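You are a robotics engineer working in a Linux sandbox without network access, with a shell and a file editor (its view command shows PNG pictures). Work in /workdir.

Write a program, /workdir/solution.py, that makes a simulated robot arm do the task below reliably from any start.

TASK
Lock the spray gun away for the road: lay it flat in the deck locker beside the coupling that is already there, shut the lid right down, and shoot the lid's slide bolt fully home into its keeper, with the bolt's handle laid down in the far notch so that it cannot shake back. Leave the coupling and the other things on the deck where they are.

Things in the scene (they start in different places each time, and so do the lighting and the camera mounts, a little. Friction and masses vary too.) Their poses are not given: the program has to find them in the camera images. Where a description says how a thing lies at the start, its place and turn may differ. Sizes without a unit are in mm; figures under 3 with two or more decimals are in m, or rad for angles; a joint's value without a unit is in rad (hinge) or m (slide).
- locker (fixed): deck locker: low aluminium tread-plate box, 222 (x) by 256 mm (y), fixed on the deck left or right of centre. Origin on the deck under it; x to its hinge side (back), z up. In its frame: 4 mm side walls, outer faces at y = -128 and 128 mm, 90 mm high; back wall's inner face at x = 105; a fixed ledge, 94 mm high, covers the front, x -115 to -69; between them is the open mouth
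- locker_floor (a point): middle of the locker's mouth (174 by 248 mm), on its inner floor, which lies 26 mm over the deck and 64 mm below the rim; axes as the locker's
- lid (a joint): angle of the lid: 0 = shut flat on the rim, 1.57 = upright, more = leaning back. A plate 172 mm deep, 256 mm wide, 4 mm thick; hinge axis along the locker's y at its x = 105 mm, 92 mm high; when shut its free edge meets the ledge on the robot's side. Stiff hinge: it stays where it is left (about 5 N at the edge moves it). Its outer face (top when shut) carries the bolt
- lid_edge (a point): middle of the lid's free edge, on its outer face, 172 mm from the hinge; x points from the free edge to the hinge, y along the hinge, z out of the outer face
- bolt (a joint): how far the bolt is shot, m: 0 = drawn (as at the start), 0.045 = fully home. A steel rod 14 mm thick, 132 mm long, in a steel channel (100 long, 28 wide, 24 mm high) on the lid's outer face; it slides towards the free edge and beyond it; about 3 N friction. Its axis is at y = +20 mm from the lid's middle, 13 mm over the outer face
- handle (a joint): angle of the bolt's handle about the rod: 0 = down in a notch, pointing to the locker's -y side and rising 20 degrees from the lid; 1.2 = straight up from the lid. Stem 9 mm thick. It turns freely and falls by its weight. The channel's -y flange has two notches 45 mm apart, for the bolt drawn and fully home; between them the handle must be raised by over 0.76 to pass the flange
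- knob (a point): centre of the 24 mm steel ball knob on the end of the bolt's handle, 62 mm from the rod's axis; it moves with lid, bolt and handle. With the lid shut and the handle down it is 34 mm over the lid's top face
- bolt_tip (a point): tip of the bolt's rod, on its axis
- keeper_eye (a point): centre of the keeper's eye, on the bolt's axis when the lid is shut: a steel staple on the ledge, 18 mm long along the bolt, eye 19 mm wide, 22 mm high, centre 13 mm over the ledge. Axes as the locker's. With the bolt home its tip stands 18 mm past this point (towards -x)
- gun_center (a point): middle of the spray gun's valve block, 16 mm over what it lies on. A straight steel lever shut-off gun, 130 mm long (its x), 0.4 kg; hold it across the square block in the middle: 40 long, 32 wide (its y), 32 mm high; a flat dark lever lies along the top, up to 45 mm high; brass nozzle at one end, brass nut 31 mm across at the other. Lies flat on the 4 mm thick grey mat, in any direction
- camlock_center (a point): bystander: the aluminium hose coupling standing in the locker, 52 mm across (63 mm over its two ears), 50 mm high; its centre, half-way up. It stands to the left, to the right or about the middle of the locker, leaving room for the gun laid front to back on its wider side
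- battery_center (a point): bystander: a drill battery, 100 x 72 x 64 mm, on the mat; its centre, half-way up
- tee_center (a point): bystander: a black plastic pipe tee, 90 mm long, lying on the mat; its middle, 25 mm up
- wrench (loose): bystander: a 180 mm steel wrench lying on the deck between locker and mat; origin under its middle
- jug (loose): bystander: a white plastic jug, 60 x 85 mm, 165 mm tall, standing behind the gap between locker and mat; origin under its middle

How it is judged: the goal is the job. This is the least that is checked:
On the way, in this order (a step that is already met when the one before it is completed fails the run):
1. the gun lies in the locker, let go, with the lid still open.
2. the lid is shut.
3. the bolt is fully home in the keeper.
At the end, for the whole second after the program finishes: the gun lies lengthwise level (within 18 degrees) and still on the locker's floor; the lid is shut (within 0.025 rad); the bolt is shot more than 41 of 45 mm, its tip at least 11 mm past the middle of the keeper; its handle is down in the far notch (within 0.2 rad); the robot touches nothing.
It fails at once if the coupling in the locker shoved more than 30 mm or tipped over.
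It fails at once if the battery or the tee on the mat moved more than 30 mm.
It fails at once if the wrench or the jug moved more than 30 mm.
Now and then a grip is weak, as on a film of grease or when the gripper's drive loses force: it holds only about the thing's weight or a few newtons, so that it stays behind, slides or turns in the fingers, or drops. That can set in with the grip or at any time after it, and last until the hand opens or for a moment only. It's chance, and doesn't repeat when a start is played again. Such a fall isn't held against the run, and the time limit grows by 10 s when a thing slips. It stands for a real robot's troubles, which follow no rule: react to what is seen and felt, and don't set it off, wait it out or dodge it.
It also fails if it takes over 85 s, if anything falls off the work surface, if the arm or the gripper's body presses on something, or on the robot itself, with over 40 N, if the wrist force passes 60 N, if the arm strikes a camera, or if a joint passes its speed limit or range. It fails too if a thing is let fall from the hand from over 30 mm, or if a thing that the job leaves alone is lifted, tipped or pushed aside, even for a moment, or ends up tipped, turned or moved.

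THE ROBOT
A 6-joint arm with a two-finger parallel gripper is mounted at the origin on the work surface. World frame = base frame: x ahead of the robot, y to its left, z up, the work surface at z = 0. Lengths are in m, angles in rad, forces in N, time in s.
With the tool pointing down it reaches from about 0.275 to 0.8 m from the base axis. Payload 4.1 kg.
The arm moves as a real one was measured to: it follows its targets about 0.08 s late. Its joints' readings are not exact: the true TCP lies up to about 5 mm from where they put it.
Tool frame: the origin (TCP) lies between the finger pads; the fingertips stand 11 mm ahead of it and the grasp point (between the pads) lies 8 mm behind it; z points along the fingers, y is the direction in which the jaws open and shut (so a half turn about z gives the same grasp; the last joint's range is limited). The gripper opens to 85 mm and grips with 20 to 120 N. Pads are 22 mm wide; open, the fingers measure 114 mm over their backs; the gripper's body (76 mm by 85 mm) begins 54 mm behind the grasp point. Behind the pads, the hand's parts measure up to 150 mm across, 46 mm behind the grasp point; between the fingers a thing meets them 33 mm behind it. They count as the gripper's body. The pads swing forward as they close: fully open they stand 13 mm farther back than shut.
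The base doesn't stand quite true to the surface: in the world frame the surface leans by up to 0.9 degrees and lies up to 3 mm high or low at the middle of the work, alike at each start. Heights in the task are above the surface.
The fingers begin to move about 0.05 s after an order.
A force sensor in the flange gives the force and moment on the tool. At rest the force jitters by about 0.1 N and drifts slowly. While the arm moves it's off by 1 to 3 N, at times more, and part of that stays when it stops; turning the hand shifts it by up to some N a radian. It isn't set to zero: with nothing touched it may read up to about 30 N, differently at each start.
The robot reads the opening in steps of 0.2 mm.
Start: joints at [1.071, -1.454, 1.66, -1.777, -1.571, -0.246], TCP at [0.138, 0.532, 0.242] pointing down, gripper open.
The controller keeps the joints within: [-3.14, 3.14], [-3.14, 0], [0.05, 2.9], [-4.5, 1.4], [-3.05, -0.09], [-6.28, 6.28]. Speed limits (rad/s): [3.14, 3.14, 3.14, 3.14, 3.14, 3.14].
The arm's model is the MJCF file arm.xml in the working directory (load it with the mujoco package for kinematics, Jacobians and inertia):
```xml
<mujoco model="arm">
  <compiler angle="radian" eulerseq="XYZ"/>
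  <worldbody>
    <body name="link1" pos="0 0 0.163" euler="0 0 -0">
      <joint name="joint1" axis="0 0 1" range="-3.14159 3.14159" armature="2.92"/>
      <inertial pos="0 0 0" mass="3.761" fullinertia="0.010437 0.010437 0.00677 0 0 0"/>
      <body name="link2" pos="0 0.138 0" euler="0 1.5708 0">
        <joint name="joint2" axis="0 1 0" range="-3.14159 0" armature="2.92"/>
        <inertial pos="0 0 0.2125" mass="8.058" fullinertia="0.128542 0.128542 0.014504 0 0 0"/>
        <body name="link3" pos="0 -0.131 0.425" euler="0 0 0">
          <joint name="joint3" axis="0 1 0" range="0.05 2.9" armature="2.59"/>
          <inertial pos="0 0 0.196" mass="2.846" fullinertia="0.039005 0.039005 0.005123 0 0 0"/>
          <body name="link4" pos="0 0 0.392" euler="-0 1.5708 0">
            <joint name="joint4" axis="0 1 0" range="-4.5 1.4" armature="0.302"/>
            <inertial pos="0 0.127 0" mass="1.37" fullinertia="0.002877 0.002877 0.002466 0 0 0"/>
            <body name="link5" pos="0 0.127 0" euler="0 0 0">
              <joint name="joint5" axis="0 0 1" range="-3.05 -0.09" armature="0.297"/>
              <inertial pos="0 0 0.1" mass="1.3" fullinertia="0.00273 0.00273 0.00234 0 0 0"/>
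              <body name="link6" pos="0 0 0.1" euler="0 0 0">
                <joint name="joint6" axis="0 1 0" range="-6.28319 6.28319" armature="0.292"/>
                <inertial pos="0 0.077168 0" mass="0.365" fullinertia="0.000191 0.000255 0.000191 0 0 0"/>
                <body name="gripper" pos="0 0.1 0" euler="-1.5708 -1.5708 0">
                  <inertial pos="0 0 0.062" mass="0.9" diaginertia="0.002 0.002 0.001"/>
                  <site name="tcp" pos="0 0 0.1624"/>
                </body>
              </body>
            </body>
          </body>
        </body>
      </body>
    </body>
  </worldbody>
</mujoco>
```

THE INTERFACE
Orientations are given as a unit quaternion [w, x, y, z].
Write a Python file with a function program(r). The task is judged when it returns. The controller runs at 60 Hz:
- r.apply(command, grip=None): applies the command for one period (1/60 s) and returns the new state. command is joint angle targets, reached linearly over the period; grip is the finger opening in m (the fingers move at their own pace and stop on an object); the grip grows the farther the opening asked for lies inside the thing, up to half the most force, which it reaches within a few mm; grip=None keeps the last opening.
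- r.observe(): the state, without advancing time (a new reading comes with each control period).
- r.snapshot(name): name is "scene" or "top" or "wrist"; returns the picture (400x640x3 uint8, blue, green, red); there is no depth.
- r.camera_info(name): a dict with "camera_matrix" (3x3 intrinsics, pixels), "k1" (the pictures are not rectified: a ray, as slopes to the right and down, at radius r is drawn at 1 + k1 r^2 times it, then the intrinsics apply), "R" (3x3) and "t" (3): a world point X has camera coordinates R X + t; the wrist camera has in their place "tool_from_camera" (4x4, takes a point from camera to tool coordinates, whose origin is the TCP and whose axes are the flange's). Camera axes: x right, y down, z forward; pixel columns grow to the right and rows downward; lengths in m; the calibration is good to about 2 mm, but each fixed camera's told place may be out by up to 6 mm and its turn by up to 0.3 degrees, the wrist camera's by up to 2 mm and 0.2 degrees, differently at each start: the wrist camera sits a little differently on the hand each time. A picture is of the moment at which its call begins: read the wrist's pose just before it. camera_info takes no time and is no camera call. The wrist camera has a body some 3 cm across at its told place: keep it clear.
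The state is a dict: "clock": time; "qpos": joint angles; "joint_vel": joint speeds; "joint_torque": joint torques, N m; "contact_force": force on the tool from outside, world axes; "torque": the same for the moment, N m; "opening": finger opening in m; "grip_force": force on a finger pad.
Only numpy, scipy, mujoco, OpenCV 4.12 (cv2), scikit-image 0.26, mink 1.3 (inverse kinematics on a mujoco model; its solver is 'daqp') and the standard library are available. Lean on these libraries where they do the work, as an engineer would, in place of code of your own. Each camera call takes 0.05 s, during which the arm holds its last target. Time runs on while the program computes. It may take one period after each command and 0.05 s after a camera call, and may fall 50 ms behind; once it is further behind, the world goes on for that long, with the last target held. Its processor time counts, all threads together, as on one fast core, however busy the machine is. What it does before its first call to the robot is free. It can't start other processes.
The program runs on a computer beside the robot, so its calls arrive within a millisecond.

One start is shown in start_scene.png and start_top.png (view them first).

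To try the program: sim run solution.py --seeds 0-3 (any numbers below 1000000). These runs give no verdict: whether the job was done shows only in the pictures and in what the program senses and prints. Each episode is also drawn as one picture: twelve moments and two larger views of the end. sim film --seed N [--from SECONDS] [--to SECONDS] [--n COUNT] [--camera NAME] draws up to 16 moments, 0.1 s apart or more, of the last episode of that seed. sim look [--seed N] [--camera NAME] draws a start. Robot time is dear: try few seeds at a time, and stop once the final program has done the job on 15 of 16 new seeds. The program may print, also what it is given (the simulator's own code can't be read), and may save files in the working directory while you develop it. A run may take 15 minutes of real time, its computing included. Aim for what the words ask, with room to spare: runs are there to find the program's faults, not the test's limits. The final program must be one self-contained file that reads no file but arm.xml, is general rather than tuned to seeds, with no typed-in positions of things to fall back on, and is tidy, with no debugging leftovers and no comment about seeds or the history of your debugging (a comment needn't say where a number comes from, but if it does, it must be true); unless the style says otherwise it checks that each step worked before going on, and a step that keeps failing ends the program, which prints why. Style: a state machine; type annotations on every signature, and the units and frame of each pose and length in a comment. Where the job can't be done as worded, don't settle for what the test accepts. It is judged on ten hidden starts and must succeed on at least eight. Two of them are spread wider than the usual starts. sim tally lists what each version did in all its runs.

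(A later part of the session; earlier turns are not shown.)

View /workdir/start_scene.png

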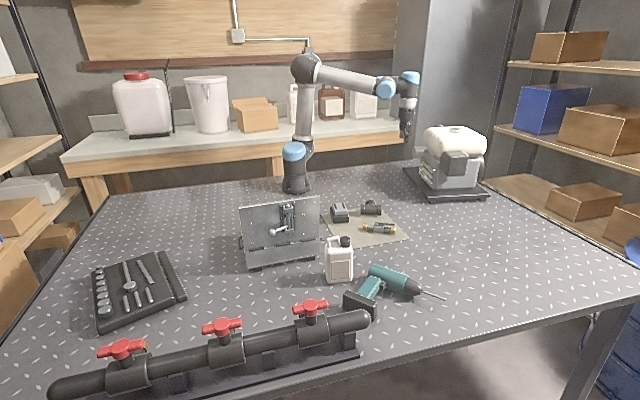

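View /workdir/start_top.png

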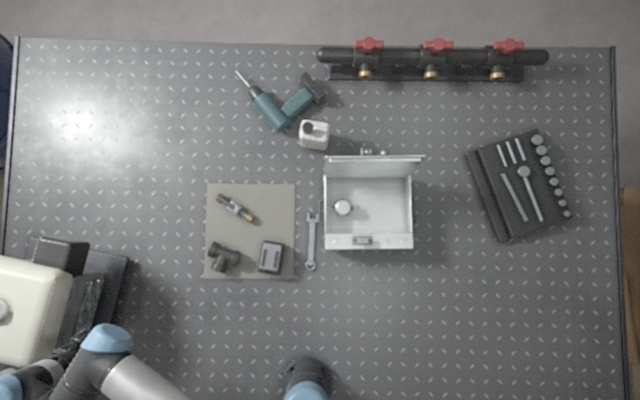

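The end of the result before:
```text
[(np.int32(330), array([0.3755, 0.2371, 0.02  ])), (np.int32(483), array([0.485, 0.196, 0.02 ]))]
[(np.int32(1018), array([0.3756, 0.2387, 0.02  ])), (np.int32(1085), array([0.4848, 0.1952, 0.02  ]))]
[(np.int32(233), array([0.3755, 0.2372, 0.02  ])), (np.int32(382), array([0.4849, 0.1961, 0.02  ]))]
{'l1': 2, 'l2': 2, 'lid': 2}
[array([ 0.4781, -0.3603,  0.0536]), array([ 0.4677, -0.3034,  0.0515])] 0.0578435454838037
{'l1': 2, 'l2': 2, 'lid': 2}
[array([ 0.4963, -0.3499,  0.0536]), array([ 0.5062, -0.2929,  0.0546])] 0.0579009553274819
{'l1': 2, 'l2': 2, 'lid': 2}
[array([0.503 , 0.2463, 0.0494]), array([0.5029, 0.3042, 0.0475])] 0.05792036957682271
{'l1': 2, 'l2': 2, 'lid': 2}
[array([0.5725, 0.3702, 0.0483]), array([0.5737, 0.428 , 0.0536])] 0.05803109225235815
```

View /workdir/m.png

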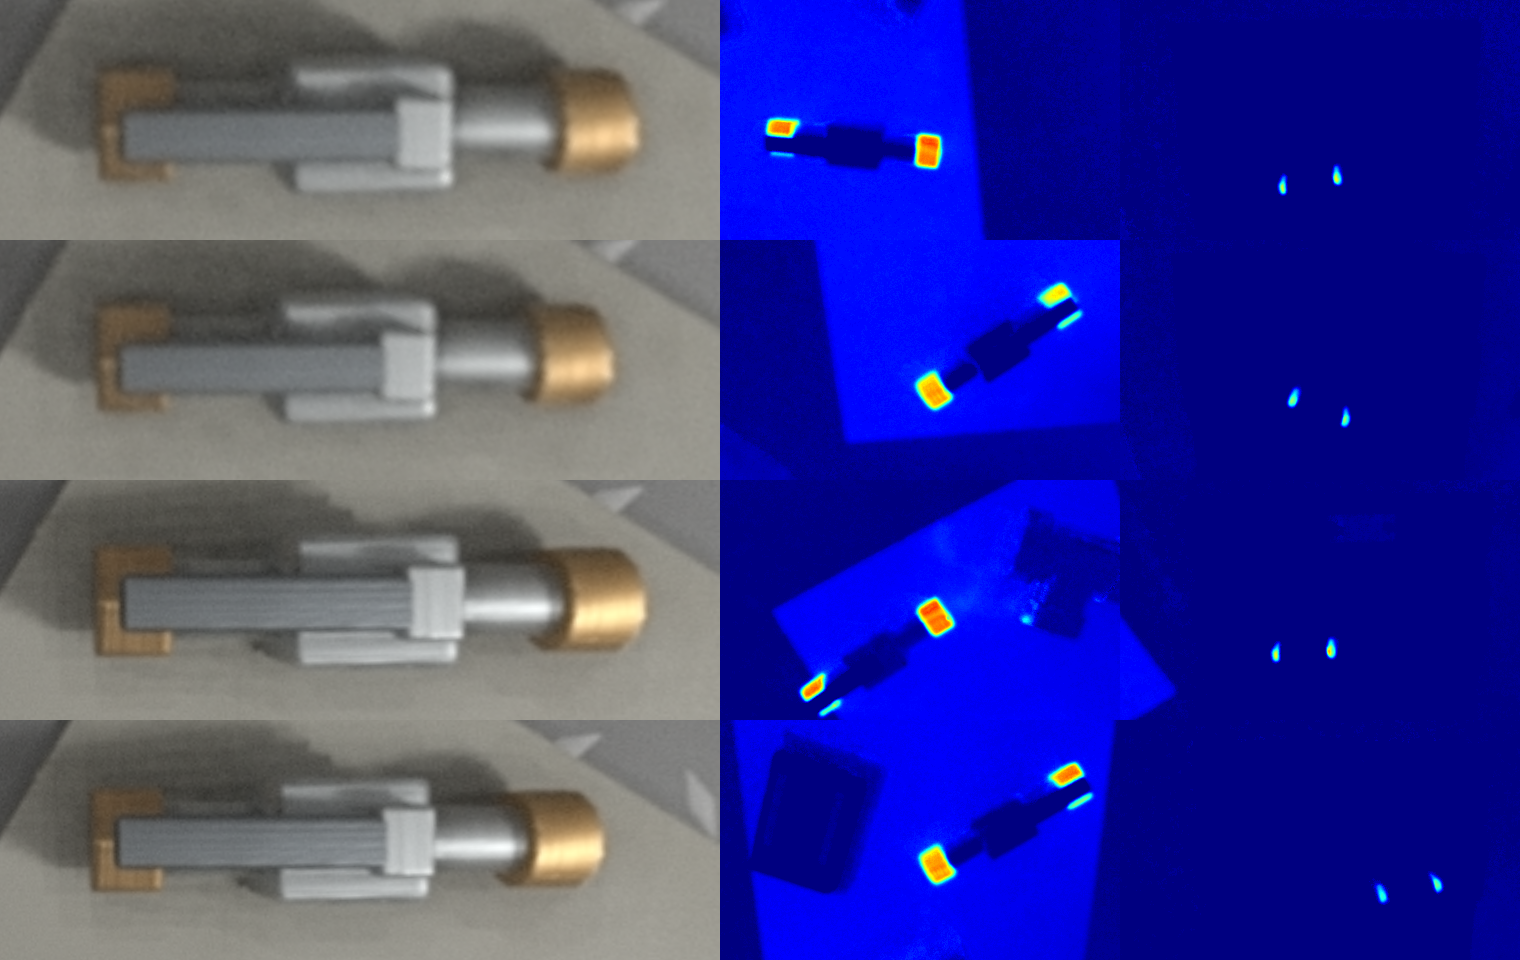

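```bash
cd /workdir; cat > solution.py <<'E'
"""Stow the spray gun in the deck locker, shut the lid and shoot its bolt.

Units: lengths in m, angles in rad, forces in N, times in s, picture measures in px.
Frames: "world" is the robot's base frame. "Locker" has its origin on the deck under the
locker, x towards the hinge and z up. "Tool" has its origin at the TCP.
The hand always points down, so a "hand pose" is [x, y, z, yaw]: the TCP in the world, and
the world heading of the tool's x axis, which is the side that carries the wrist camera.
"""
from __future__ import annotations

from collections import Counter
from dataclasses import dataclass
from enum import Enum, auto
from itertools import combinations
from typing import Any, Callable, Sequence

import cv2
import mink
import mujoco
import numpy as np
from numpy.typing import ArrayLike
from scipy.ndimage import convolve1d
from scipy.optimize import least_squares
from scipy.spatial.transform import Rotation

Array = np.ndarray

# Locker: m, locker frame.
FRONT_X, MOUTH_X, HINGE_X = -0.115, -0.069, 0.105
OUTER_Y, INNER_Y = 0.128, 0.124
FLOOR_Z, RIM_Z, HINGE_Z, TOP_Z = 0.026, 0.090, 0.092, 0.094
LID_DEPTH = 0.172
# Bolt: m, locker frame, lid shut. KNOB_X is for the bolt drawn.
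ROD_Y, ROD_Z, KNOB_X = 0.020, 0.107, 0.021
THROW, HANDLE_LENGTH, KNOB_RADIUS, STEM_RADIUS = 0.045, 0.062, 0.012, 0.0045
HANDLE_REST = np.radians(20)  # rad, the handle's rise from the lid when in a notch
HANDLE_RAISED = 1.0           # rad, handle angle at which the bolt is slid
# Coupling's brass ears: m, from the coupling's axis, and height in the locker frame.
EAR_RADIUS, EAR_Z = 0.029, 0.049
# Gun: m, from its centre to the middle of either brass end, and down to what it lies on.
GUN_END, GUN_AXIS_HEIGHT = 0.056, 0.016
MAT_Z = 0.004                 # m, over the deck
# Hand: m.
FINGERTIP = 0.011             # ahead of the TCP
GUN_GRASP_RISE = 0.008        # TCP over the gun's axis: keeps the knuckles over the rim
COUPLING_ROOM = 0.066         # least distance from the hand's middle to the coupling's axis
WALL_ROOM = 0.053             # least distance from the hand's middle to a side wall
OPEN = 0.085
# TCP heights: m, world.
SAFE_Z = 0.32                 # clears the open lid
CARRY_Z = 0.22                # the held gun clears the jug
REACH = (0.26, 0.86)          # m from the base axis, where the gun and locker are sought

PERIOD = 1 / 60               # s
JOINT_RATE = 2.4              # rad/s
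YAW_RATE = 1.9                # rad/s
TOUCH_SPEED = 0.013           # m/s, for moves that are meant to end in contact
COMPLIANCE = 0.0003           # m/s per N
MAX_FAILURES = 4              # of one step


class StepFailed(Exception):
    """A step's check did not pass; the message says why."""


# ---------------------------------------------------------------- geometry

def frame(pose: ArrayLike) -> Array:
    """4x4 transform of an upright frame [x, y, z (m), yaw (rad)] into its parent."""
    x, y, z, yaw = pose
    cos, sin = np.cos(yaw), np.sin(yaw)
    return np.array([[cos, -sin, 0, x], [sin, cos, 0, y], [0, 0, 1, z], [0, 0, 0, 1]])


def transform(matrix: Array, points: ArrayLike) -> Array:
    """Points (..., 3; m) taken through a 4x4 transform."""
    return np.asarray(points, float) @ matrix[:3, :3].T + matrix[:3, 3]


def heading(yaw: float) -> Array:
    """Level unit vector at a yaw (rad)."""
    return np.array([np.cos(yaw), np.sin(yaw), 0.0])


def plane_grid(xs: Array, ys: Array, z: float) -> Array:
    """Points (len(xs), len(ys), 3; m) of a level plane."""
    x, y = np.meshgrid(xs, ys, indexing="ij")
    return np.stack([x, y, np.full_like(x, z)], -1)


def pieces(start: ArrayLike, end: ArrayLike, count: int) -> Array:
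    """A line (m) cut into segments (count, 2, 3)."""
    points = np.linspace(start, end, count + 1)
    return np.stack([points[:-1], points[1:]], 1)


def lid_point(angle: float, radius: float, y: float) -> Array:
    """Point (m, locker) of the lid's outer face, radius (m) from the hinge, at a lid angle (rad)."""
    half = TOP_Z - HINGE_Z
    return np.array([HINGE_X - radius * np.cos(angle) + half * np.sin(angle), y,
                     HINGE_Z + radius * np.sin(angle) + half * np.cos(angle)])


def handle_point(shot: ArrayLike, angle: ArrayLike, radius: float = HANDLE_LENGTH) -> Array:
    """Point (m, locker) of the handle, by default the knob, for a bolt shot (m) and handle angle (rad)."""
    shot, rise = np.broadcast_arrays(shot, np.asarray(angle) + HANDLE_REST)
    return np.stack([KNOB_X - shot, ROD_Y - radius * np.cos(rise), ROD_Z + radius * np.sin(rise)], -1)


def gun_ends(gun: Array) -> Array:
    """Middles of the brass ends (2, 3; m, world) of a gun [x, y, z (m, world), yaw, pitch (rad)]."""
    axis = np.cos(gun[4]) * heading(gun[3]) + [0, 0, np.sin(gun[4])]
    return gun[:3] + np.outer([GUN_END, -GUN_END], axis)


@dataclass
class Locker:
    pose: Array  # [x, y, z (m), yaw (rad)] of the locker frame in the world

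    def to_world(self, points: ArrayLike) -> Array:
        """Locker-frame points (m) in the world."""
        return transform(frame(self.pose), points)

    def from_world(self, points: ArrayLike) -> Array:
        """World points (m) in the locker frame."""
        return transform(np.linalg.inv(frame(self.pose)), points)

    def hand(self, point: ArrayLike, turn: float = -np.pi) -> Array:
        """Hand pose at a locker-frame point (m); the default turn (rad) keeps the camera from the lid."""
        return np.append(self.to_world(point), self.pose[3] + turn)

    def covers(self, point: Array) -> bool:
        """Whether a world point (m) lies within the locker's outline."""
        x, y, _ = self.from_world(point)
        return bool(FRONT_X < x < HINGE_X and abs(y) < OUTER_Y)


# ---------------------------------------------------------------- vision

class View:
    """A picture with the world pose of the camera that took it."""

    def __init__(self, image: Array, info: dict[str, Any], world_from_tool: Array) -> None:
        self.image = image
        self.matrix = np.asarray(info["camera_matrix"])
        self.k1 = info["k1"]
        if "tool_from_camera" in info:
            self.world_from_camera = world_from_tool @ info["tool_from_camera"]
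        else:
            self.world_from_camera = np.linalg.inv(np.r_[np.c_[info["R"], info["t"]], [[0, 0, 0, 1]]])
        self.camera_from_world = np.linalg.inv(self.world_from_camera)
        # On a log scale an edge is as strong in shade as in full light.
        self.gray = np.log(cv2.cvtColor(image, cv2.COLOR_BGR2GRAY).astype(np.float32) + 20)

    def project(self, points: ArrayLike) -> Array:
        """Pixels (..., 2) of world points (..., 3; m)."""
        local = transform(self.camera_from_world, points)
        slope = local[..., :2] / np.maximum(local[..., 2:], 1e-3)
        radius2 = np.minimum((slope ** 2).sum(-1, keepdims=True), 2.0)
        return slope * (1 + self.k1 * radius2) * np.diag(self.matrix)[:2] + self.matrix[:2, 2]

    def at_height(self, pixel: Array, z: float) -> Array:
        """World point (m) at height z (m, world) that is drawn at a pixel."""
        slope = cv2.undistortPoints(np.reshape(pixel, (1, 1, 2)), self.matrix, np.array([self.k1, 0, 0, 0]))
        ray = self.world_from_camera[:3, :3] @ np.append(slope, 1)
        eye = self.world_from_camera[:3, 3]
        return eye + ray * (z - eye[2]) / ray[2]

    def scale(self, point: ArrayLike) -> Array:
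        """Pixels per m at world points (m)."""
        return self.matrix[0, 0] / transform(self.camera_from_world, point)[..., 2]

    def brass(self) -> Array:
        """How much more brass-coloured each pixel is than the picture at large."""
        blue, green, red = cv2.split(cv2.GaussianBlur(self.image.astype(np.float32), (0, 0), 0.7))
        warmth = np.minimum(red - blue, 3 * (green - blue)) / (red + 25)
        return warmth - max(float(np.median(warmth[::8, ::8])), -0.02)


def sample(channel: Array, pixels: Array) -> Array:
    """Values of a one-channel picture at pixels (n, ..., 2)."""
    flat = pixels.reshape(len(pixels), -1, 2).astype(np.float32)
    values = cv2.remap(channel, flat, None, cv2.INTER_LINEAR, borderMode=cv2.BORDER_REPLICATE)
    return values.reshape(pixels.shape[:-1])


def edge_profiles(view: View, segments: Array, reach: int) -> tuple[Array, Array, Array]:
    """Contrast across world segments (n, 2, 3; m) when each is shifted sideways by up to reach (px).

    Returns the contrasts (n, shifts), the shifts (px) and the segments' normals in the picture.
    """
    ends = view.project(segments)
    along = ends[:, 1] - ends[:, 0]
    normals = along[:, ::-1] * [1, -1] / np.linalg.norm(along, axis=1, keepdims=True)
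    shifts = np.arange(-reach - 1, reach + 1.1, 0.5)
    line = ends[:, :1] + along[:, None] * np.linspace(0.05, 0.95, 10)[:, None]
    level = sample(view.gray, line[:, None] + normals[:, None, None] * shifts[:, None, None]).mean(2)
    inside = ((ends > 2) & (ends < np.array(view.gray.shape[::-1]) - 3)).all((1, 2))
    return np.abs(level[:, 4:] - level[:, :-4]) * inside[:, None], shifts[2:-2], normals


def spot_locker(top: View) -> Locker:
    """Rough locker pose from the top camera: the best match of the ledge's and side walls' edges."""
    step = 0.003  # m per cell of the plan view
    xs, ys = np.arange(0.15, REACH[1], step), np.arange(-0.62, 0.62, step)
    plan = sample(top.gray, top.project(plane_grid(xs, ys, RIM_Z)))

    def at(values: Array, x: float, y: float) -> Array:
        """The map's values at an offset (m, locker) from each cell."""
        return np.roll(values, (-round(x / step), -round(y / step)), (0, 1))

    matches = []
    for degrees in range(-44, 45, 2):
        turn = cv2.getRotationMatrix2D((len(ys) / 2, len(xs) / 2), -degrees, 1)
        turned = cv2.warpAffine(plan, turn, plan.shape[::-1], borderMode=cv2.BORDER_REPLICATE)
        rise_x = np.tanh(cv2.blur(cv2.Sobel(turned, -1, 0, 1), (21, 1)) / 0.6)
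        rise_y = np.tanh(cv2.blur(cv2.Sobel(turned, -1, 1, 0), (1, 15)) / 0.6)
        # The locker is mostly brighter than the deck, so the other polarity counts for less.
        front, mouth = np.maximum(rise_x, -0.3 * rise_x), np.abs(rise_x)
        score = sum(at(front, FRONT_X, y) + 0.5 * at(mouth, MOUTH_X, y) for y in (-0.096, -0.032, 0.032, 0.096))
        for side in (-1, 1):
            wall = np.maximum(-side * rise_y, 0.3 * side * rise_y)
            for x, weight in ((-0.092, 1.5), (-0.04, 0.7), (0.01, 0.7), (0.06, 0.7)):
                score += weight * at(wall, x, side * OUTER_Y)
        # The keeper is a busy patch on the ledge, which the mat's plain border lacks.
        busy = cv2.blur(np.abs(turned - cv2.GaussianBlur(turned, (0, 0), 2)), (15, 7))
        score += 3 * at(np.tanh(busy / 0.05), (FRONT_X + MOUTH_X) / 2, ROD_Y)
        row, column = np.unravel_index(score.argmax(), score.shape)
        column, row = cv2.invertAffineTransform(turn) @ [column, row, 1]
        matches.append((score.max(), xs[0] + row * step, ys[0] + column * step, 0.0, np.radians(degrees)))
    return Locker(np.array(max(matches)[1:]))


def locker_edges(shut: bool) -> Array:
    """Segments (n, 2, 3; m, locker) of the edges that show from above."""
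    across_x = HINGE_X if shut else MOUTH_X
    lines = [pieces([x, -0.122, TOP_Z], [x, 0.122, TOP_Z], 9) for x in (FRONT_X, across_x)]
    side_z = TOP_Z if shut else RIM_Z
    for y in (-OUTER_Y, OUTER_Y):
        lines.append(pieces([FRONT_X, y, TOP_Z], [MOUTH_X, y, TOP_Z], 3))
        lines.append(pieces([-0.06, y, side_z], [0.08, y, side_z], 5))
    return np.concatenate(lines)


def fit_locker(view: View, guess: Locker, shut: bool, reaches: Sequence[int]) -> Locker:
    """Refine the locker's pose by its edges in a wrist picture, sought within shrinking reaches (px)."""
    edges = locker_edges(shut)
    pose = guess.pose

    def misfit(trial: Array, middles: Array, targets: Array, normals: Array) -> Array:
        """Distances (px) of the edges from where they were found, and a weak pull to the guess."""
        drawn = view.project(Locker(trial).to_world(middles))
        return np.append(((drawn - targets) * normals).sum(1), (trial - guess.pose) / [0.02, 0.02, 0.01, 0.1])

    for reach in reaches:
        segments = Locker(pose).to_world(edges)
        contrast, shifts, normals = edge_profiles(view, segments, reach)
        best = (contrast * np.exp(-0.5 * (shifts / reach) ** 2)).argmax(1)
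        seen = contrast.max(1) > 0.03
        targets = view.project(segments.mean(1)) + normals * shifts[best, None]
        fit = least_squares(misfit, pose, loss="cauchy", f_scale=max(0.7, reach / 5), x_scale=0.001,
                            args=(edges.mean(1)[seen], targets[seen], normals[seen]))
        pose = fit.x
    matched = np.count_nonzero(np.abs(fit.fun[:-4]) < 1.2)
    if matched < len(edges) / 2:
        raise StepFailed(f"only {matched} of the locker's {len(edges)} edge pieces match the picture")
    return Locker(pose)


def find_lid_angle(view: View, locker: Locker) -> float:
    """Angle (rad) of the open lid: the hindmost full-width line that its free edge could be."""
    angles = np.arange(1.1, 2.3, 0.005)
    edges = [pieces(lid_point(a, LID_DEPTH, -0.125), lid_point(a, LID_DEPTH, 0.125), 8) for a in angles]
    contrast, _, _ = edge_profiles(view, locker.to_world(np.concatenate(edges)), 2)
    score = np.sort(contrast.max(1).reshape(len(angles), -1), axis=1)[:, 1]
    if score.max() < 0.08:
        raise StepFailed("the lid's free edge is not in the picture")
    return float(angles[score > max(0.07, 0.35 * score.max())].max())


def find_ears(views: Sequence[View], locker: Locker) -> Array:
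    """The coupling's two brass ears (2, 3; m, locker), as the best-coloured pair at their spacing."""
    step = 0.001  # m per cell of the plan view
    plane = plane_grid(np.arange(MOUTH_X, HINGE_X, step), np.arange(-INNER_Y, INNER_Y, step), EAR_Z)
    plan = np.mean([sample(view.brass(), view.project(locker.to_world(plane))) for view in views], 0)
    plan = cv2.GaussianBlur(plan - np.median(plan), (0, 0), 1.5).clip(0)
    pairs = []
    for angle in np.arange(0, np.pi, 0.05):
        arm = EAR_RADIUS * heading(angle)
        cells = np.rint(arm[:2] / step).astype(int)
        score = np.sqrt(np.roll(plan, cells, (0, 1)) * np.roll(plan, -cells, (0, 1)))
        pairs.append((score.max(), plane.reshape(-1, 3)[score.argmax()] + [arm, -arm]))
    strength, ears = max(pairs, key=lambda pair: pair[0])
    if strength < 0.05:
        raise StepFailed("the coupling is not to be seen in the locker")
    return ears


@dataclass
class Blob:
    pixel: Array  # px, centroid of the outline
    area: float   # px^2, within the outline
    width: float  # px, along the picture's rows


def brass_blobs(view: View, scale: float, ears: Sequence[Array] = ()) -> list[Blob]:
    """Brass patches seen at about scale (px/m), largest first, other than the ears (m, world)."""
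    warmth = view.brass()
    mask = np.uint8(warmth > 0.17)
    for ear in ears:
        cv2.circle(mask, np.rint(view.project(ear)).astype(int).tolist(), int(0.011 * view.scale(ear)), 0, -1)
    if scale > 600:
        mask = cv2.morphologyEx(mask, cv2.MORPH_OPEN, np.ones((3, 3), np.uint8))
    # The lever hides the middle of the nut, so pieces that near each other make one patch.
    size = int(0.022 * scale) | 1
    count, labels = cv2.connectedComponents(cv2.dilate(mask, cv2.getStructuringElement(cv2.MORPH_ELLIPSE, (size, size))))
    blobs = []
    for label in range(1, count):
        patch = (labels == label) & (mask > 0)
        outline = cv2.convexHull(cv2.findNonZero(np.uint8(patch)))
        moments = cv2.moments(outline)
        if moments["m00"] > (0.006 * scale) ** 2 and warmth[patch].max() > 0.21:
            centre = np.array([moments["m10"], moments["m01"]]) / moments["m00"]
            blobs.append(Blob(centre, moments["m00"], cv2.boundingRect(outline)[2]))
    return sorted(blobs, key=lambda blob: -blob.area)


def spot_gun(view: View, locker: Locker, ears: Array) -> Array:
    """Rough gun pose [x, y, z (m, world), yaw, pitch (rad)] from one picture of its two brass ends."""
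    deck_z = MAT_Z + GUN_AXIS_HEIGHT
    blobs = brass_blobs(view, float(view.scale(view.at_height(view.matrix[:2, 2], deck_z))), ears)
    for pair in combinations(blobs[:5], 2):
        over_locker = locker.covers(view.at_height((pair[0].pixel + pair[1].pixel) / 2, TOP_Z))
        z = locker.pose[2] + FLOOR_Z + GUN_AXIS_HEIGHT if over_locker else deck_z
        first, second = (view.at_height(blob.pixel, z) for blob in pair)
        span, centre = first - second, (first + second) / 2
        if 0.7 < np.linalg.norm(span) / (2 * GUN_END) < 1.35 and np.hypot(*centre[:2]) < REACH[1]:
            return np.array([*centre, np.arctan2(span[1], span[0]), 0.0])
    raise StepFailed("the gun's two brass ends are not in the picture")


def fit_gun(views: Sequence[View], guess: Array, ears: Array) -> Array:
    """Gun pose [x, y, z (m, world), yaw, pitch (rad)] that puts its ends on the brass in all the views."""
    gun, targets = guess, []

    def misfit(trial: Array) -> Array:
        """Errors (px) of the ends in the views matched so far, and a weak pull to the guess."""
        errors = [(view.project(gun_ends(trial)) - pixels).ravel() for view, pixels in zip(views, targets)]
        return np.concatenate([*errors, (trial - guess) / [0.05, 0.05, 0.02, 1.0, 0.15]])

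    for view in views:
        scale = float(view.scale(gun[:3]))
        blobs = brass_blobs(view, scale, ears)
        pixels = []
        for end in view.project(gun_ends(gun)):
            near = [blob.pixel for blob in blobs if np.linalg.norm(blob.pixel - end) < 0.045 * scale]
            if not near:
                raise StepFailed("an end of the gun is not where it was expected")
            pixels.append(near[0])
        targets.append(np.array(pixels))
        fit = least_squares(misfit, gun, x_scale=[0.001, 0.001, 0.001, 0.02, 0.02])
        gun = fit.x
    if np.abs(fit.fun[:-5]).max() > 12:
        raise StepFailed("the pictures of the gun disagree")
    return gun


def find_bolt(view: View, locker: Locker) -> tuple[float, float]:
    """Bolt shot (m) and handle angle (rad) at which the knob's and stem's outlines match best."""
    grids = np.meshgrid(np.arange(-0.004, THROW + 0.005, 0.0007), np.arange(-0.12, 1.9, 0.02))
    shots, angles = (grid.ravel() for grid in grids)
    smooth = cv2.GaussianBlur(view.gray, (0, 0), 0.8)
    slopes = [cv2.Sobel(smooth, -1, 1, 0), cv2.Sobel(smooth, -1, 0, 1)]

    def agreement(pixels: Array, normals: Array) -> Array:
        """Mean over each outline of how squarely the picture's gradient crosses it."""
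        du, dv = (sample(slope, pixels) for slope in slopes)
        across = du * normals[..., 0] + dv * normals[..., 1]
        return ((2 * across ** 2 - du ** 2 - dv ** 2) / (du ** 2 + dv ** 2 + 0.15 ** 2)).mean(1)

    knobs = locker.to_world(handle_point(shots, angles))
    around = np.linspace(0, 2 * np.pi, 32, endpoint=False)
    spokes = np.c_[np.cos(around), np.sin(around)]
    ball = agreement(view.project(knobs)[:, None] + KNOB_RADIUS * view.scale(knobs)[:, None, None] * spokes, spokes)
    flanks = np.stack([handle_point(shots + side, angles, radius)
                       for side in (-STEM_RADIUS, STEM_RADIUS) for radius in (0.024, 0.032, 0.040)], 1)
    rod = np.diff(view.project(locker.to_world(handle_point([0, THROW], 0))), axis=0)[0]
    stem = agreement(view.project(locker.to_world(flanks)), rod / np.linalg.norm(rod))
    best = (ball + 0.3 * stem).argmax()
    if ball[best] < 0.2:
        raise StepFailed("the bolt's knob is not to be seen")
    return float(shots[best]), float(angles[best])


# ---------------------------------------------------------------- motion

class Arm:
    """Cartesian moves of the downward-pointing hand, watched by the wrist's force sensor."""

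    def __init__(self, robot: Any) -> None:
        model = mujoco.MjModel.from_xml_path("arm.xml")
        self.solver = mink.Configuration(model)
        self.sensor = mink.Configuration(model)
        self.task = mink.FrameTask("tcp", "site", position_cost=1.0, orientation_cost=1.0)
        self.limits = [mink.ConfigurationLimit(model)]
        self.robot = robot
        self.state = robot.observe()
        self.solver.update(self.state["qpos"])
        tool = self.tool()
        self.pose = np.append(tool[:3, 3], np.arctan2(tool[1, 0], tool[0, 0]))  # hand pose last ordered
        self.grip = OPEN                                # m, opening last ordered
        self.force_zero = self.state["contact_force"]   # N, world

    def tool(self) -> Array:
        """Measured 4x4 transform from the tool to the world (m)."""
        self.sensor.update(self.state["qpos"])
        return self.sensor.get_transform_frame_to_world("tcp", "site").as_matrix()

    def force(self) -> Array:
        """Force on the hand (N, world) since the sensor was last zeroed."""
        return self.state["contact_force"] - self.force_zero

    def step(self, pose: Array) -> None:
        """Order a nearby hand pose, over several periods if a joint would else go too fast."""
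        start = self.solver.q.copy()
        self.task.set_target(mink.SE3.from_matrix(frame(pose) @ np.diag([1, -1, -1, 1])))
        for _ in range(2):
            change = mink.solve_ik(self.solver, [self.task], 1.0, "daqp", damping=1e-5, limits=self.limits)
            self.solver.integrate_inplace(change, 1.0)
        if np.linalg.norm(self.task.compute_error(self.solver)) > 0.003:
            self.solver.update(start)
            raise StepFailed(f"the hand cannot reach {np.round(pose, 3)}")
        periods = int(np.abs(self.solver.q - start).max() / (JOINT_RATE * PERIOD)) + 1
        for joints in np.linspace(start, self.solver.q, periods + 1)[1:]:
            self.state = self.robot.apply(joints, self.grip)
        self.pose = np.array(pose)

    def wait(self, seconds: float) -> None:
        for _ in range(round(seconds / PERIOD)):
            self.state = self.robot.apply(self.solver.q, self.grip)

    def zero_force(self) -> None:
        """Let the arm settle and take the present force reading as zero."""
        self.wait(0.15)
        readings = []
        for _ in range(4):
            self.wait(PERIOD)
            readings.append(self.state["contact_force"])
        self.force_zero = np.mean(readings, 0)

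    def look(self, camera: str = "wrist") -> View:
        """Let the arm settle and take a picture."""
        self.wait(0.2)
        self.state = self.robot.observe()
        tool = self.tool()
        return View(self.robot.snapshot(camera), self.robot.camera_info(camera), tool)

    def plan(self, waypoints: Sequence[Array], speed: float) -> Array:
        """Hand poses, one per period, through the waypoints at a speed (m/s), with corners rounded."""
        corners = np.vstack([self.pose, *waypoints])
        legs = np.diff(corners, axis=0)
        spans = np.maximum(np.linalg.norm(legs[:, :3], axis=1) / speed, np.abs(legs[:, 3]) / YAW_RATE)
        arrivals = np.append(0, np.cumsum(spans + 1e-6))
        ramp = 0.05 + 0.4 * min(speed / 0.4 + np.abs(legs[:, 3]).sum(), 1) ** 0.5  # s
        half = round(ramp / 2 / PERIOD)
        times = np.arange(-half, arrivals[-1] / PERIOD + half + 1) * PERIOD
        poses = np.stack([np.interp(times, arrivals, column) for column in corners.T], 1)
        window = np.hanning(2 * half + 3)[1:-1]
        return convolve1d(poses, window / window.sum(), axis=0, mode="nearest")

    def follow(self, waypoints: Sequence[Array], speed: float, limit: float,
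               yielding: bool = False, watch: Callable[[], None] | None = None) -> bool:
        """Move through hand poses at a speed (m/s); return True if a force over limit (N) stopped it.

        A yielding move gives way to forces across its path; watch is called every period.
        """
        give = np.zeros(4)  # m, world
        poses = self.plan(waypoints, speed)
        for pose, direction in zip(poses, np.gradient(poses[:, :3], axis=0)):
            self.step(pose + give)
            force = self.force()
            if np.linalg.norm(force) > limit:
                # The order runs ahead of the arm; taking it back stops the force from growing.
                self.step(np.append(self.tool()[:3, 3], pose[3]))
                return True
            if watch:
                watch()
            if yielding:
                force = force - direction * (force @ direction) / max(direction @ direction, 1e-18)
                give[:3] += COMPLIANCE * PERIOD * (force - force.clip(-2, 2))
        return False

    def move(self, *waypoints: Array, speed: float = 0.4, limit: float = 25.0,
             watch: Callable[[], None] | None = None) -> None:
        """Move through hand poses in free space at a speed (m/s); a force over limit (N) is a failure."""
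        self.force_zero = self.state["contact_force"]
        if self.follow(waypoints, speed, limit, watch=watch):
            raise StepFailed(f"the hand met something at {np.round(self.pose[:3], 3)}")

    def raised(self, z: float) -> Array:
        """The present hand pose at a height (m, world)."""
        return np.array([*self.pose[:2], z, self.pose[3]])

    def travel(self, goal: Array) -> None:
        """Go to a hand pose over everything on the deck, swinging round the base."""
        bearings = np.linspace(*(np.arctan2(pose[1], pose[0]) for pose in (self.pose, goal)), 5)
        radii = np.linspace(*(np.hypot(*pose[:2]) for pose in (self.pose, goal)), 5)
        yaws = np.linspace(self.pose[3], goal[3], 5)
        self.move(*np.c_[radii * np.cos(bearings), radii * np.sin(bearings), np.full(5, SAFE_Z), yaws], goal,
                  speed=0.5)

    def relax(self, seconds: float, watch: Callable[[], bool] = lambda: False) -> None:
        """Give way to the force on the hand for a time (s), or until watch returns True."""
        for _ in range(round(seconds / PERIOD)):
            force = self.force()
            self.step(self.pose + np.append(COMPLIANCE * PERIOD * (force - force.clip(-1, 1)), 0))
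            if watch():
                return

    def set_fingers(self, opening: float) -> None:
        """Order an opening (m) and wait until the fingers have stopped."""
        self.grip = opening
        readings = []
        while len(readings) < 90 and (len(readings) < 12 or np.ptp(readings[-6:]) > 0.0003):
            self.wait(PERIOD)
            readings.append(self.state["opening"])


# ---------------------------------------------------------------- the job

class State(Enum):
    SURVEY = auto()
    SEARCH_GUN = auto()
    LOCATE_GUN = auto()
    GRASP_GUN = auto()
    CARRY_GUN = auto()
    LAY_GUN = auto()
    CHECK_GUN = auto()
    SHUT_LID = auto()
    INSPECT_BOLT = auto()
    SHOOT_BOLT = auto()
    DONE = auto()


class Job:
    """The state machine: each step returns the next state, or raises StepFailed."""

    locker: Locker
    lid_angle: float      # rad
    ears: Array           # (2, 3) m, world: the coupling's ears
    berth: Array          # m, locker: where the gun's centre is to lie
    gun: Array            # [x, y, z (m, world), yaw, pitch (rad)] of the gun where it lies
    gun_hint: Array       # m, world: where to look for the gun
    held_width: float     # m, opening with the gun gripped
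    held_end: Array       # m, tool: the gun's end under the wrist camera when it was gripped
    bolt: tuple[float, float]  # shot (m) and handle angle (rad)

    def __init__(self, robot: Any) -> None:
        self.arm = Arm(robot)
        self.park = self.arm.raised(SAFE_Z)     # hand pose out of the top camera's way
        self.top: View | None = self.arm.look("top")
        self.failures: Counter[State] = Counter()
        self.bolt_tries = 0

    def run(self) -> None:
        # For each state: its step, and the state to go on from if the step fails.
        steps: dict[State, tuple[Callable[[], State], State]] = {
            State.SURVEY: (self.survey, State.SURVEY),
            State.SEARCH_GUN: (self.search_gun, State.SEARCH_GUN),
            State.LOCATE_GUN: (self.locate_gun, State.SEARCH_GUN),
            State.GRASP_GUN: (self.grasp_gun, State.LOCATE_GUN),
            State.CARRY_GUN: (self.carry_gun, State.LOCATE_GUN),
            State.LAY_GUN: (self.lay_gun, State.LOCATE_GUN),
            State.CHECK_GUN: (self.check_gun, State.LOCATE_GUN),
            State.SHUT_LID: (self.shut_lid, State.SHUT_LID),
            State.INSPECT_BOLT: (self.inspect_bolt, State.INSPECT_BOLT),
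            State.SHOOT_BOLT: (self.shoot_bolt, State.INSPECT_BOLT),
        }
        state = State.SURVEY
        while state is not State.DONE:
            step, fallback = steps[state]
            try:
                state = step()
            except StepFailed as reason:
                self.failures[state] += 1
                print(f"{self.arm.state['clock']:.1f} s: {state.name} failed: {reason}")
                if self.failures[state] >= MAX_FAILURES:
                    print(f"Giving up: {state.name} failed {MAX_FAILURES} times.")
                    return
                state = fallback
        print(f"{self.arm.state['clock']:.1f} s: the gun is stowed, the lid shut and the bolt home.")

    def top_view(self, stale: bool) -> View:
        """The top camera's picture; one that is stale or missing is retaken with the arm parked."""
        if stale or self.top is None:
            self.arm.travel(self.park)
            self.top = self.arm.look("top")
        return self.top

    def survey(self) -> State:
        """Measure the locker, its lid and the coupling, and choose the gun's berth."""
        arm = self.arm
        rough = spot_locker(self.top_view(stale=self.failures[State.SURVEY] > 0))
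        arm.travel(rough.hand([-0.02, 0, SAFE_Z]))
        front = arm.look()
        self.locker = fit_locker(front, rough, shut=False, reaches=(22, 12, 6, 3))
        arm.move(self.locker.hand([0.10, 0, SAFE_Z + 0.02]))
        back = arm.look()
        self.lid_angle = find_lid_angle(back, self.locker)
        ears = find_ears([front, back], self.locker)
        self.ears = self.locker.to_world(ears)
        coupling_x, coupling_y, _ = ears.mean(0)
        side = -np.copysign(1, coupling_y)
        farthest = INNER_Y - WALL_ROOM
        y = side * min((COUPLING_ROOM - abs(coupling_y) + farthest) / 2, farthest)
        # Standing off the coupling lengthwise too leaves the fingers more room.
        x = (MOUTH_X + HINGE_X) / 2
        self.berth = np.array([x - np.copysign(0.006, coupling_x - x), y, FLOOR_Z + GUN_AXIS_HEIGHT])
        return State.SEARCH_GUN

    def search_gun(self) -> State:
        """Find brass within reach in the top camera's picture."""
        top = self.top_view(stale=False)
        self.top = None
        z = MAT_Z + GUN_AXIS_HEIGHT
        blobs = brass_blobs(top, float(top.scale(self.locker.pose[:3])), self.ears)
        points = [top.at_height(blob.pixel, z) for blob in blobs]
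        points = [point for point in points if point[0] > 0.2 and REACH[0] < np.hypot(*point[:2]) < REACH[1]]
        if not points:
            raise StepFailed("the top camera shows no gun within reach")
        self.gun_hint = points[self.failures[State.LOCATE_GUN] // 2 % len(points)]
        return State.LOCATE_GUN

    def grasp_yaw(self, gun: Array) -> float:
        """Hand yaw (rad, world) along the gun that keeps the wrist camera from the lid and the jug."""
        wanted = self.locker.pose[3] - np.pi
        if not self.locker.covers(gun[:3]):
            wanted = -np.pi - np.copysign(0.6, self.locker.from_world(gun[:3])[1])
        return float(gun[3] + np.pi * np.round((wanted - gun[3]) / np.pi))

    def locate_gun(self) -> State:
        """Look over the hinted place, then measure the gun from two heights in line with it."""
        arm = self.arm
        arm.move(arm.raised(max(arm.pose[2], 0.15)), speed=0.2)
        arm.grip = OPEN
        arm.travel(np.array([*self.gun_hint[:2], SAFE_Z, -np.pi]))
        rough = spot_gun(arm.look(), self.locker, self.ears)
        yaw = self.grasp_yaw(rough)
        arm.move(np.array([*(rough[:3] - 0.04 * heading(yaw))[:2], SAFE_Z, yaw]))
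        high = arm.look()
        rough = fit_gun([high], rough, self.ears)
        arm.grip = 0.062
        yaw = self.grasp_yaw(rough)
        arm.move(np.array([*rough[:2], SAFE_Z - 0.03, yaw]), np.array([*rough[:2], rough[2] + 0.11, yaw]))
        self.gun = fit_gun([high, arm.look()], rough, self.ears)
        self.gun_hint = self.gun[:3]
        return State.SHUT_LID if self.gun_is_stowed() else State.GRASP_GUN

    def gun_is_stowed(self) -> bool:
        """Whether both ends of the gun, as last measured, lie on the locker's floor."""
        ends = gun_ends(self.gun)
        heights = self.locker.from_world(ends)[:, 2] - FLOOR_Z - GUN_AXIS_HEIGHT
        return all(self.locker.covers(end) for end in ends) and heights.max() < 0.016 and abs(self.gun[4]) < 0.22

    def gun_end_in_hand(self) -> Array:
        """The held gun's end under the wrist camera (m, tool); its depth is as if it were 28 mm wide."""
        view = self.arm.look()
        tool = self.arm.tool()
        blobs = brass_blobs(view, float(view.scale(transform(tool, [GUN_END, 0, 0]))))
        blobs = [blob for blob in blobs if abs(blob.pixel[0] - view.matrix[0, 2]) < 60]
        if not blobs:
            raise StepFailed("the gun is not in the hand")
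        point = view.at_height(blobs[0].pixel, tool[2, 3])
        eye = view.world_from_camera[:3, 3]
        point = eye + (point - eye) * 0.028 * view.scale(point) / blobs[0].width
        return transform(np.linalg.inv(tool), point)

    def watch_gun(self) -> None:
        """Fail as soon as the fingers close on nothing."""
        if self.arm.state["opening"] < 0.008:
            self.gun_hint = self.arm.tool()[:3, 3]
            self.arm.move(self.arm.pose, speed=0.1)
            raise StepFailed("the gun slipped out of the fingers")

    def grasp_gun(self) -> State:
        """Grip the gun across its block."""
        arm = self.arm
        grasp = np.append(self.gun[:3] + [0, 0, GUN_GRASP_RISE], self.grasp_yaw(self.gun))
        arm.move(grasp + [0, 0, 0.045, 0], speed=0.2)
        arm.zero_force()
        arm.move(grasp, speed=0.045, limit=8)
        arm.set_fingers(0.0)
        self.held_width = arm.state["opening"]
        if not 0.028 < self.held_width < 0.050:
            arm.set_fingers(self.held_width + 0.02)
            raise StepFailed(f"the fingers closed to {1000 * self.held_width:.0f} mm, not on the gun's block")
        self.held_end = self.gun_end_in_hand()
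        return State.CARRY_GUN

    def carry_gun(self) -> State:
        """Lift the gun and bring it over its berth, passing in front of the open lid."""
        arm, locker = self.arm, self.locker
        x, y, _ = locker.from_world(arm.pose[:3])
        entry = locker.hand([-0.03, self.berth[1], 0.17])
        if locker.covers(arm.pose[:3]):
            route = [arm.raised(entry[2]), entry]
        else:
            aside = np.copysign(max(abs(y), OUTER_Y + 0.10), y)
            route = [arm.raised(CARRY_Z), locker.hand([-0.03, np.copysign(OUTER_Y + 0.10, y), CARRY_Z]), entry]
            if x > 0 and aside != y:
                route.insert(1, np.append(locker.to_world([x, aside, CARRY_Z]), arm.pose[3]))
        arm.move(arm.raised(arm.pose[2] + 0.02), speed=0.08, watch=self.watch_gun)
        arm.move(*route, speed=0.3, watch=self.watch_gun)
        return State.LAY_GUN

    def lay_gun(self) -> State:
        """Lower the gun until the floor bears it, let go and rise."""
        arm, locker = self.arm, self.locker
        self.gun_hint = locker.to_world(self.berth)
        slip = self.gun_end_in_hand() - self.held_end
        goal = locker.hand(self.berth + [np.clip(slip[0], -0.02, 0.02), 0, GUN_GRASP_RISE])
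        margin = 0.008 + abs(slip[2]) + GUN_END * abs(np.sin(self.gun[4]))  # m: how early it may touch
        arm.move(goal + [0, 0, 0.10, 0], goal + [0, 0, max(0.065, margin), 0], speed=0.15, watch=self.watch_gun)
        arm.zero_force()
        touched = (arm.follow([goal + [0, 0, margin, 0]], 0.05, 8, watch=self.watch_gun)
                   or arm.follow([goal - [0, 0, 0.008, 0]], TOUCH_SPEED, 7, watch=self.watch_gun))
        arm.set_fingers(arm.state["opening"] + 0.009)
        self.gun = np.array([*self.gun_hint, locker.pose[3], 0.0])
        arm.move(arm.raised(goal[2] + 0.10), speed=0.15)
        if not touched:
            raise StepFailed("the gun never met the locker's floor")
        return State.CHECK_GUN

    def check_gun(self) -> State:
        """See from two heights that the gun lies flat on the locker's floor."""
        arm = self.arm
        arm.set_fingers(0.062)
        low = arm.look()
        arm.move(self.locker.hand([-0.01, self.berth[1], 0.20]), self.locker.hand([-0.01, self.berth[1], SAFE_Z]),
                 self.locker.hand([0.06, self.berth[1], SAFE_Z]))
        self.gun = fit_gun([arm.look(), low], self.gun, self.ears)
        if not self.gun_is_stowed():
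            raise StepFailed("the gun does not lie flat on the locker's floor")
        return State.SHUT_LID

    def shut_lid(self) -> State:
        """Push the lid over with the closed fingertips and press it down on the rim."""
        arm, locker = self.arm, self.locker
        radius = LID_DEPTH - 0.022  # m from the hinge, where the fingertips push
        y = min((0.08, -0.09), key=lambda side: np.hypot(*locker.to_world([HINGE_X, side, 0])[:2]))

        def pushing(angle: float) -> Array:
            """Hand pose whose fingers touch the lid's outer face at a lid angle (rad)."""
            # The pad's front edge does the pushing, or its flank where the lid leans back.
            back = 0.011 * min(1, 3 * max(angle, 0)) + 0.022 * max(0, angle - np.pi / 2)
            return locker.hand(lid_point(angle, radius, y) + [back, 0, FINGERTIP])

        arm.grip = 0.0
        start = self.lid_angle + 0.13
        arm.travel(pushing(start) + [0, 0, 0.045, 0])
        arm.move(pushing(start), speed=0.1, limit=12)
        arm.zero_force()
        blocked = arm.follow([pushing(angle) for angle in np.linspace(start, 0.06, 40)], 0.11, 22)
        pressed = not blocked and arm.follow([pushing(0.0), pushing(0.0) - [0, 0, 0.008, 0]], TOUCH_SPEED, 16)
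        x, _, z = locker.from_world(arm.tool()[:3, 3]) - [0, 0, FINGERTIP]
        self.lid_angle = max(0.0, float(np.arctan2(z - TOP_Z, HINGE_X - x)))
        arm.move(arm.pose + np.append(0.03 * np.sin(self.lid_angle) * heading(locker.pose[3]) + [0, 0, 0.03], 0),
                 speed=0.15, limit=40)
        if not pressed or self.lid_angle > 0.025:
            raise StepFailed(f"the lid stopped at {self.lid_angle:.3f} rad")
        return State.INSPECT_BOLT

    def inspect_bolt(self) -> State:
        """Measure the shut locker and its bolt with the hand turned as it will grip the knob."""
        arm = self.arm
        y = -0.04 + 0.012 * self.failures[State.INSPECT_BOLT]
        station = self.locker.hand([0, y, 0.23], -np.pi / 2)
        arm.move(arm.raised(station[2] - 0.02), station)
        arm.set_fingers(OPEN)
        view = arm.look()
        self.locker = fit_locker(view, self.locker, shut=True, reaches=(12, 6, 3))
        self.bolt = shot, angle = find_bolt(view, self.locker)
        if shot > THROW - 0.004 and angle < 0.2:
            return State.DONE
        if self.bolt_tries >= MAX_FAILURES:
            raise StepFailed(f"the bolt stays shot {1000 * shot:.0f} mm with its handle at {angle:.2f} rad")
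        return State.SHOOT_BOLT

    def watch_knob(self) -> None:
        """Fail as soon as the fingers close on less than the knob."""
        if self.arm.state["opening"] < 2 * KNOB_RADIUS - 0.0025:
            raise StepFailed("the knob slipped out of the fingers")

    def swing_handle(self, start: float, end: float) -> bool:
        """Turn the gripped handle between two angles (rad); return True if something stopped it."""
        arc = self.locker.to_world(handle_point(0, np.linspace(start, end, 12)))
        waypoints = self.arm.pose + np.c_[arc - arc[0], np.zeros(len(arc))]
        return self.arm.follow(list(waypoints), 0.04, 18, yielding=True, watch=self.watch_knob)

    def shoot_bolt(self) -> State:
        """Grip the knob with the jaws along the rod, raise it, slide the bolt home and lay it down."""
        arm = self.arm
        self.bolt_tries += 1
        shot, angle = self.bolt
        grasp = self.locker.hand(handle_point(shot, angle) - [0, 0, 0.003], -np.pi / 2)
        forward = np.append(-heading(self.locker.pose[3]), 0)
        arm.grip = 0.046
        try:
            arm.move(grasp + [0, 0, 0.06, 0], grasp + [0, 0, 0.032, 0], speed=0.25)
            arm.move(grasp, speed=0.05, limit=10)
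            arm.zero_force()
            for opening in np.linspace(0.034, 0.020, 36):
                arm.grip = opening
                arm.relax(PERIOD)
            arm.relax(0.3)
            self.watch_knob()
            if self.swing_handle(angle, HANDLE_RAISED):
                raise StepFailed("the handle will not rise")
            home = arm.pose + (THROW - shot) * forward
            if THROW - shot > 0.006:
                arm.follow([home - 0.006 * forward], 0.04, 14, yielding=True, watch=self.watch_knob)
            arm.follow([arm.pose + 0.012 * forward], 0.01, 12, yielding=True, watch=self.watch_knob)
            short = (home - arm.pose) @ forward
            if short > 0.004:
                raise StepFailed(f"the bolt stopped {1000 * short:.0f} mm short of home")
            arm.relax(0.2)
            if self.swing_handle(HANDLE_RAISED, 0.06):
                raise StepFailed("the handle will not go down into the notch")
        finally:
            arm.set_fingers(0.046)
        return State.INSPECT_BOLT


def program(r: Any) -> None:
    Job(r).run()
E
cat > t4.py <<'E'
from solution import *
import pickle,glob,time
np.set_printoptions(precision=4,suppress=True,linewidth=170)
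for f in sorted(glob.glob('data/p2_*')):
    d=pickle.load(open(f,'rb'));V={k:View(*d[k]) for k in d if isinstance(d[k],tuple)}
    L=spot_locker(V['top']);L=fit_locker(V['l1'],L,False,(22,12,6,3));print(f,L.pose)
    e=find_ears([V['l1'],V['lid']],L);print(find_lid_angle(V['lid'],L),e.mean(0));e=L.to_world(e)
    print([(V['top'].at_height(b.pixel,.02),b.area) for b in brass_blobs(V['top'],330,e)])
    g=spot_gun(V['g1'],L,e);print(g,fit_gun([V['g1'],V['g2']],g,e))
    for k in ('k1','k2'):
      try:
        t=time.time();L2=fit_locker(V[k],L,True,(12,6,3));print(L2.pose-L.pose,find_bolt(V[k],L2),time.time()-t)
      except StepFailed as x:print(x)
E
python t4.py
```

```text
data/p2_432_-300.pkl [ 0.4361 -0.3121  0.0062  0.0097]
1.5049999999999915 [ 0.037 -0.02   0.049]
[(array([ 0.3094, -0.9896,  0.02  ]), 5518.0), (array([ 0.9573, -0.1572,  0.02  ]), 95.0), (array([ 0.9591, -0.5749,  0.02  ]), 94.5), (array([ 0.9584, -0.3658,  0.02  ]), 80.5), (array([0.5742, 0.2534, 0.02  ]), 32.5)]
[ 0.5757  0.187   0.02   -1.6771  0.    ] [ 0.5728  0.1879  0.0216 -1.7203  0.017 ]
[-0.0012  0.0002 -0.0011  0.0082] (0.00020000000000000052, 0.040000000000000036) 0.022897720336914062
[ 0.0019 -0.0009 -0.0033 -0.0056] (-0.0004999999999999996, 0.040000000000000036) 0.025347232818603516
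data/p2_470_-306.pkl [ 0.4715 -0.3162  0.0063  0.2065]
1.709999999999987 [ 0.028 -0.012  0.049]
[(array([ 0.4134, -0.9659,  0.02  ]), 1352.0), (array([ 0.9641, -0.3677,  0.02  ]), 150.0), (array([ 0.9622, -0.1587,  0.02  ]), 142.0), (array([ 0.9656, -0.5775,  0.02  ]), 141.0), (array([0.6998, 0.1059, 0.02  ]), 51.0), (array([0.6297, 0.195 , 0.02  ]), 24.0)]
[0.6734 0.1463 0.02   2.1723 0.    ] [0.6725 0.1458 0.0244 2.1793 0.0229]
[-0.0014 -0.0001 -0.001   0.0081] (-0.0004999999999999996, 0.06000000000000005) 0.017667293548583984
[-0.0025 -0.0016 -0.0021 -0.0059] (-0.0004999999999999996, 0.06000000000000005) 0.019760847091674805
data/p2_474_316.pkl [ 0.4752  0.3169  0.0007 -0.0439]
1.4999999999999916 [ 0.03  -0.041  0.049]
[(array([0.5164, 0.9605, 0.02  ]), 338.0), (array([ 0.5493, -0.9621,  0.02  ]), 224.5), (array([ 0.97  , -0.5799,  0.02  ]), 120.5), (array([ 0.9701, -0.3707,  0.02  ]), 108.5), (array([ 0.9692, -0.1618,  0.02  ]), 108.5), (array([ 0.4154, -0.1404,  0.02  ]), 46.0)]
[ 0.4429 -0.1922  0.02   -0.9747  0.    ] [ 0.442  -0.1918  0.0222 -0.9798  0.045 ]
[-0.0016 -0.0007 -0.0013  0.0038] (0.00020000000000000052, 2.7755575615628914e-17) 0.018605709075927734
[-0.0033 -0.0049 -0.0024  0.0013] (0.00020000000000000052, 2.7755575615628914e-17) 0.02002406120300293
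data/p2_528_336.pkl [ 0.5324  0.3364  0.0003 -0.2502]
1.4599999999999924 [0.024 0.071 0.049]
[(array([ 0.3829, -0.9818,  0.02  ]), 2653.0), (array([ 0.9627, -0.5798,  0.02  ]), 142.5), (array([ 0.9625, -0.3709,  0.02  ]), 127.0), (array([ 0.9615, -0.1624,  0.02  ]), 110.0), (array([ 0.4647, -0.3308,  0.02  ]), 39.0), (array([ 0.409 , -0.2278,  0.02  ]), 38.0)]
[ 0.4366 -0.2858  0.02    2.1116  0.    ] [ 0.4354 -0.2869  0.0294  2.1219  0.0422]
[-0.0011 -0.0003 -0.001   0.0033] (0.0016000000000000007, 0.06000000000000005) 0.017865419387817383
[-0.0001  0.0004 -0.0019  0.0004] (0.0009000000000000006, 0.020000000000000018) 0.017362117767333984
```

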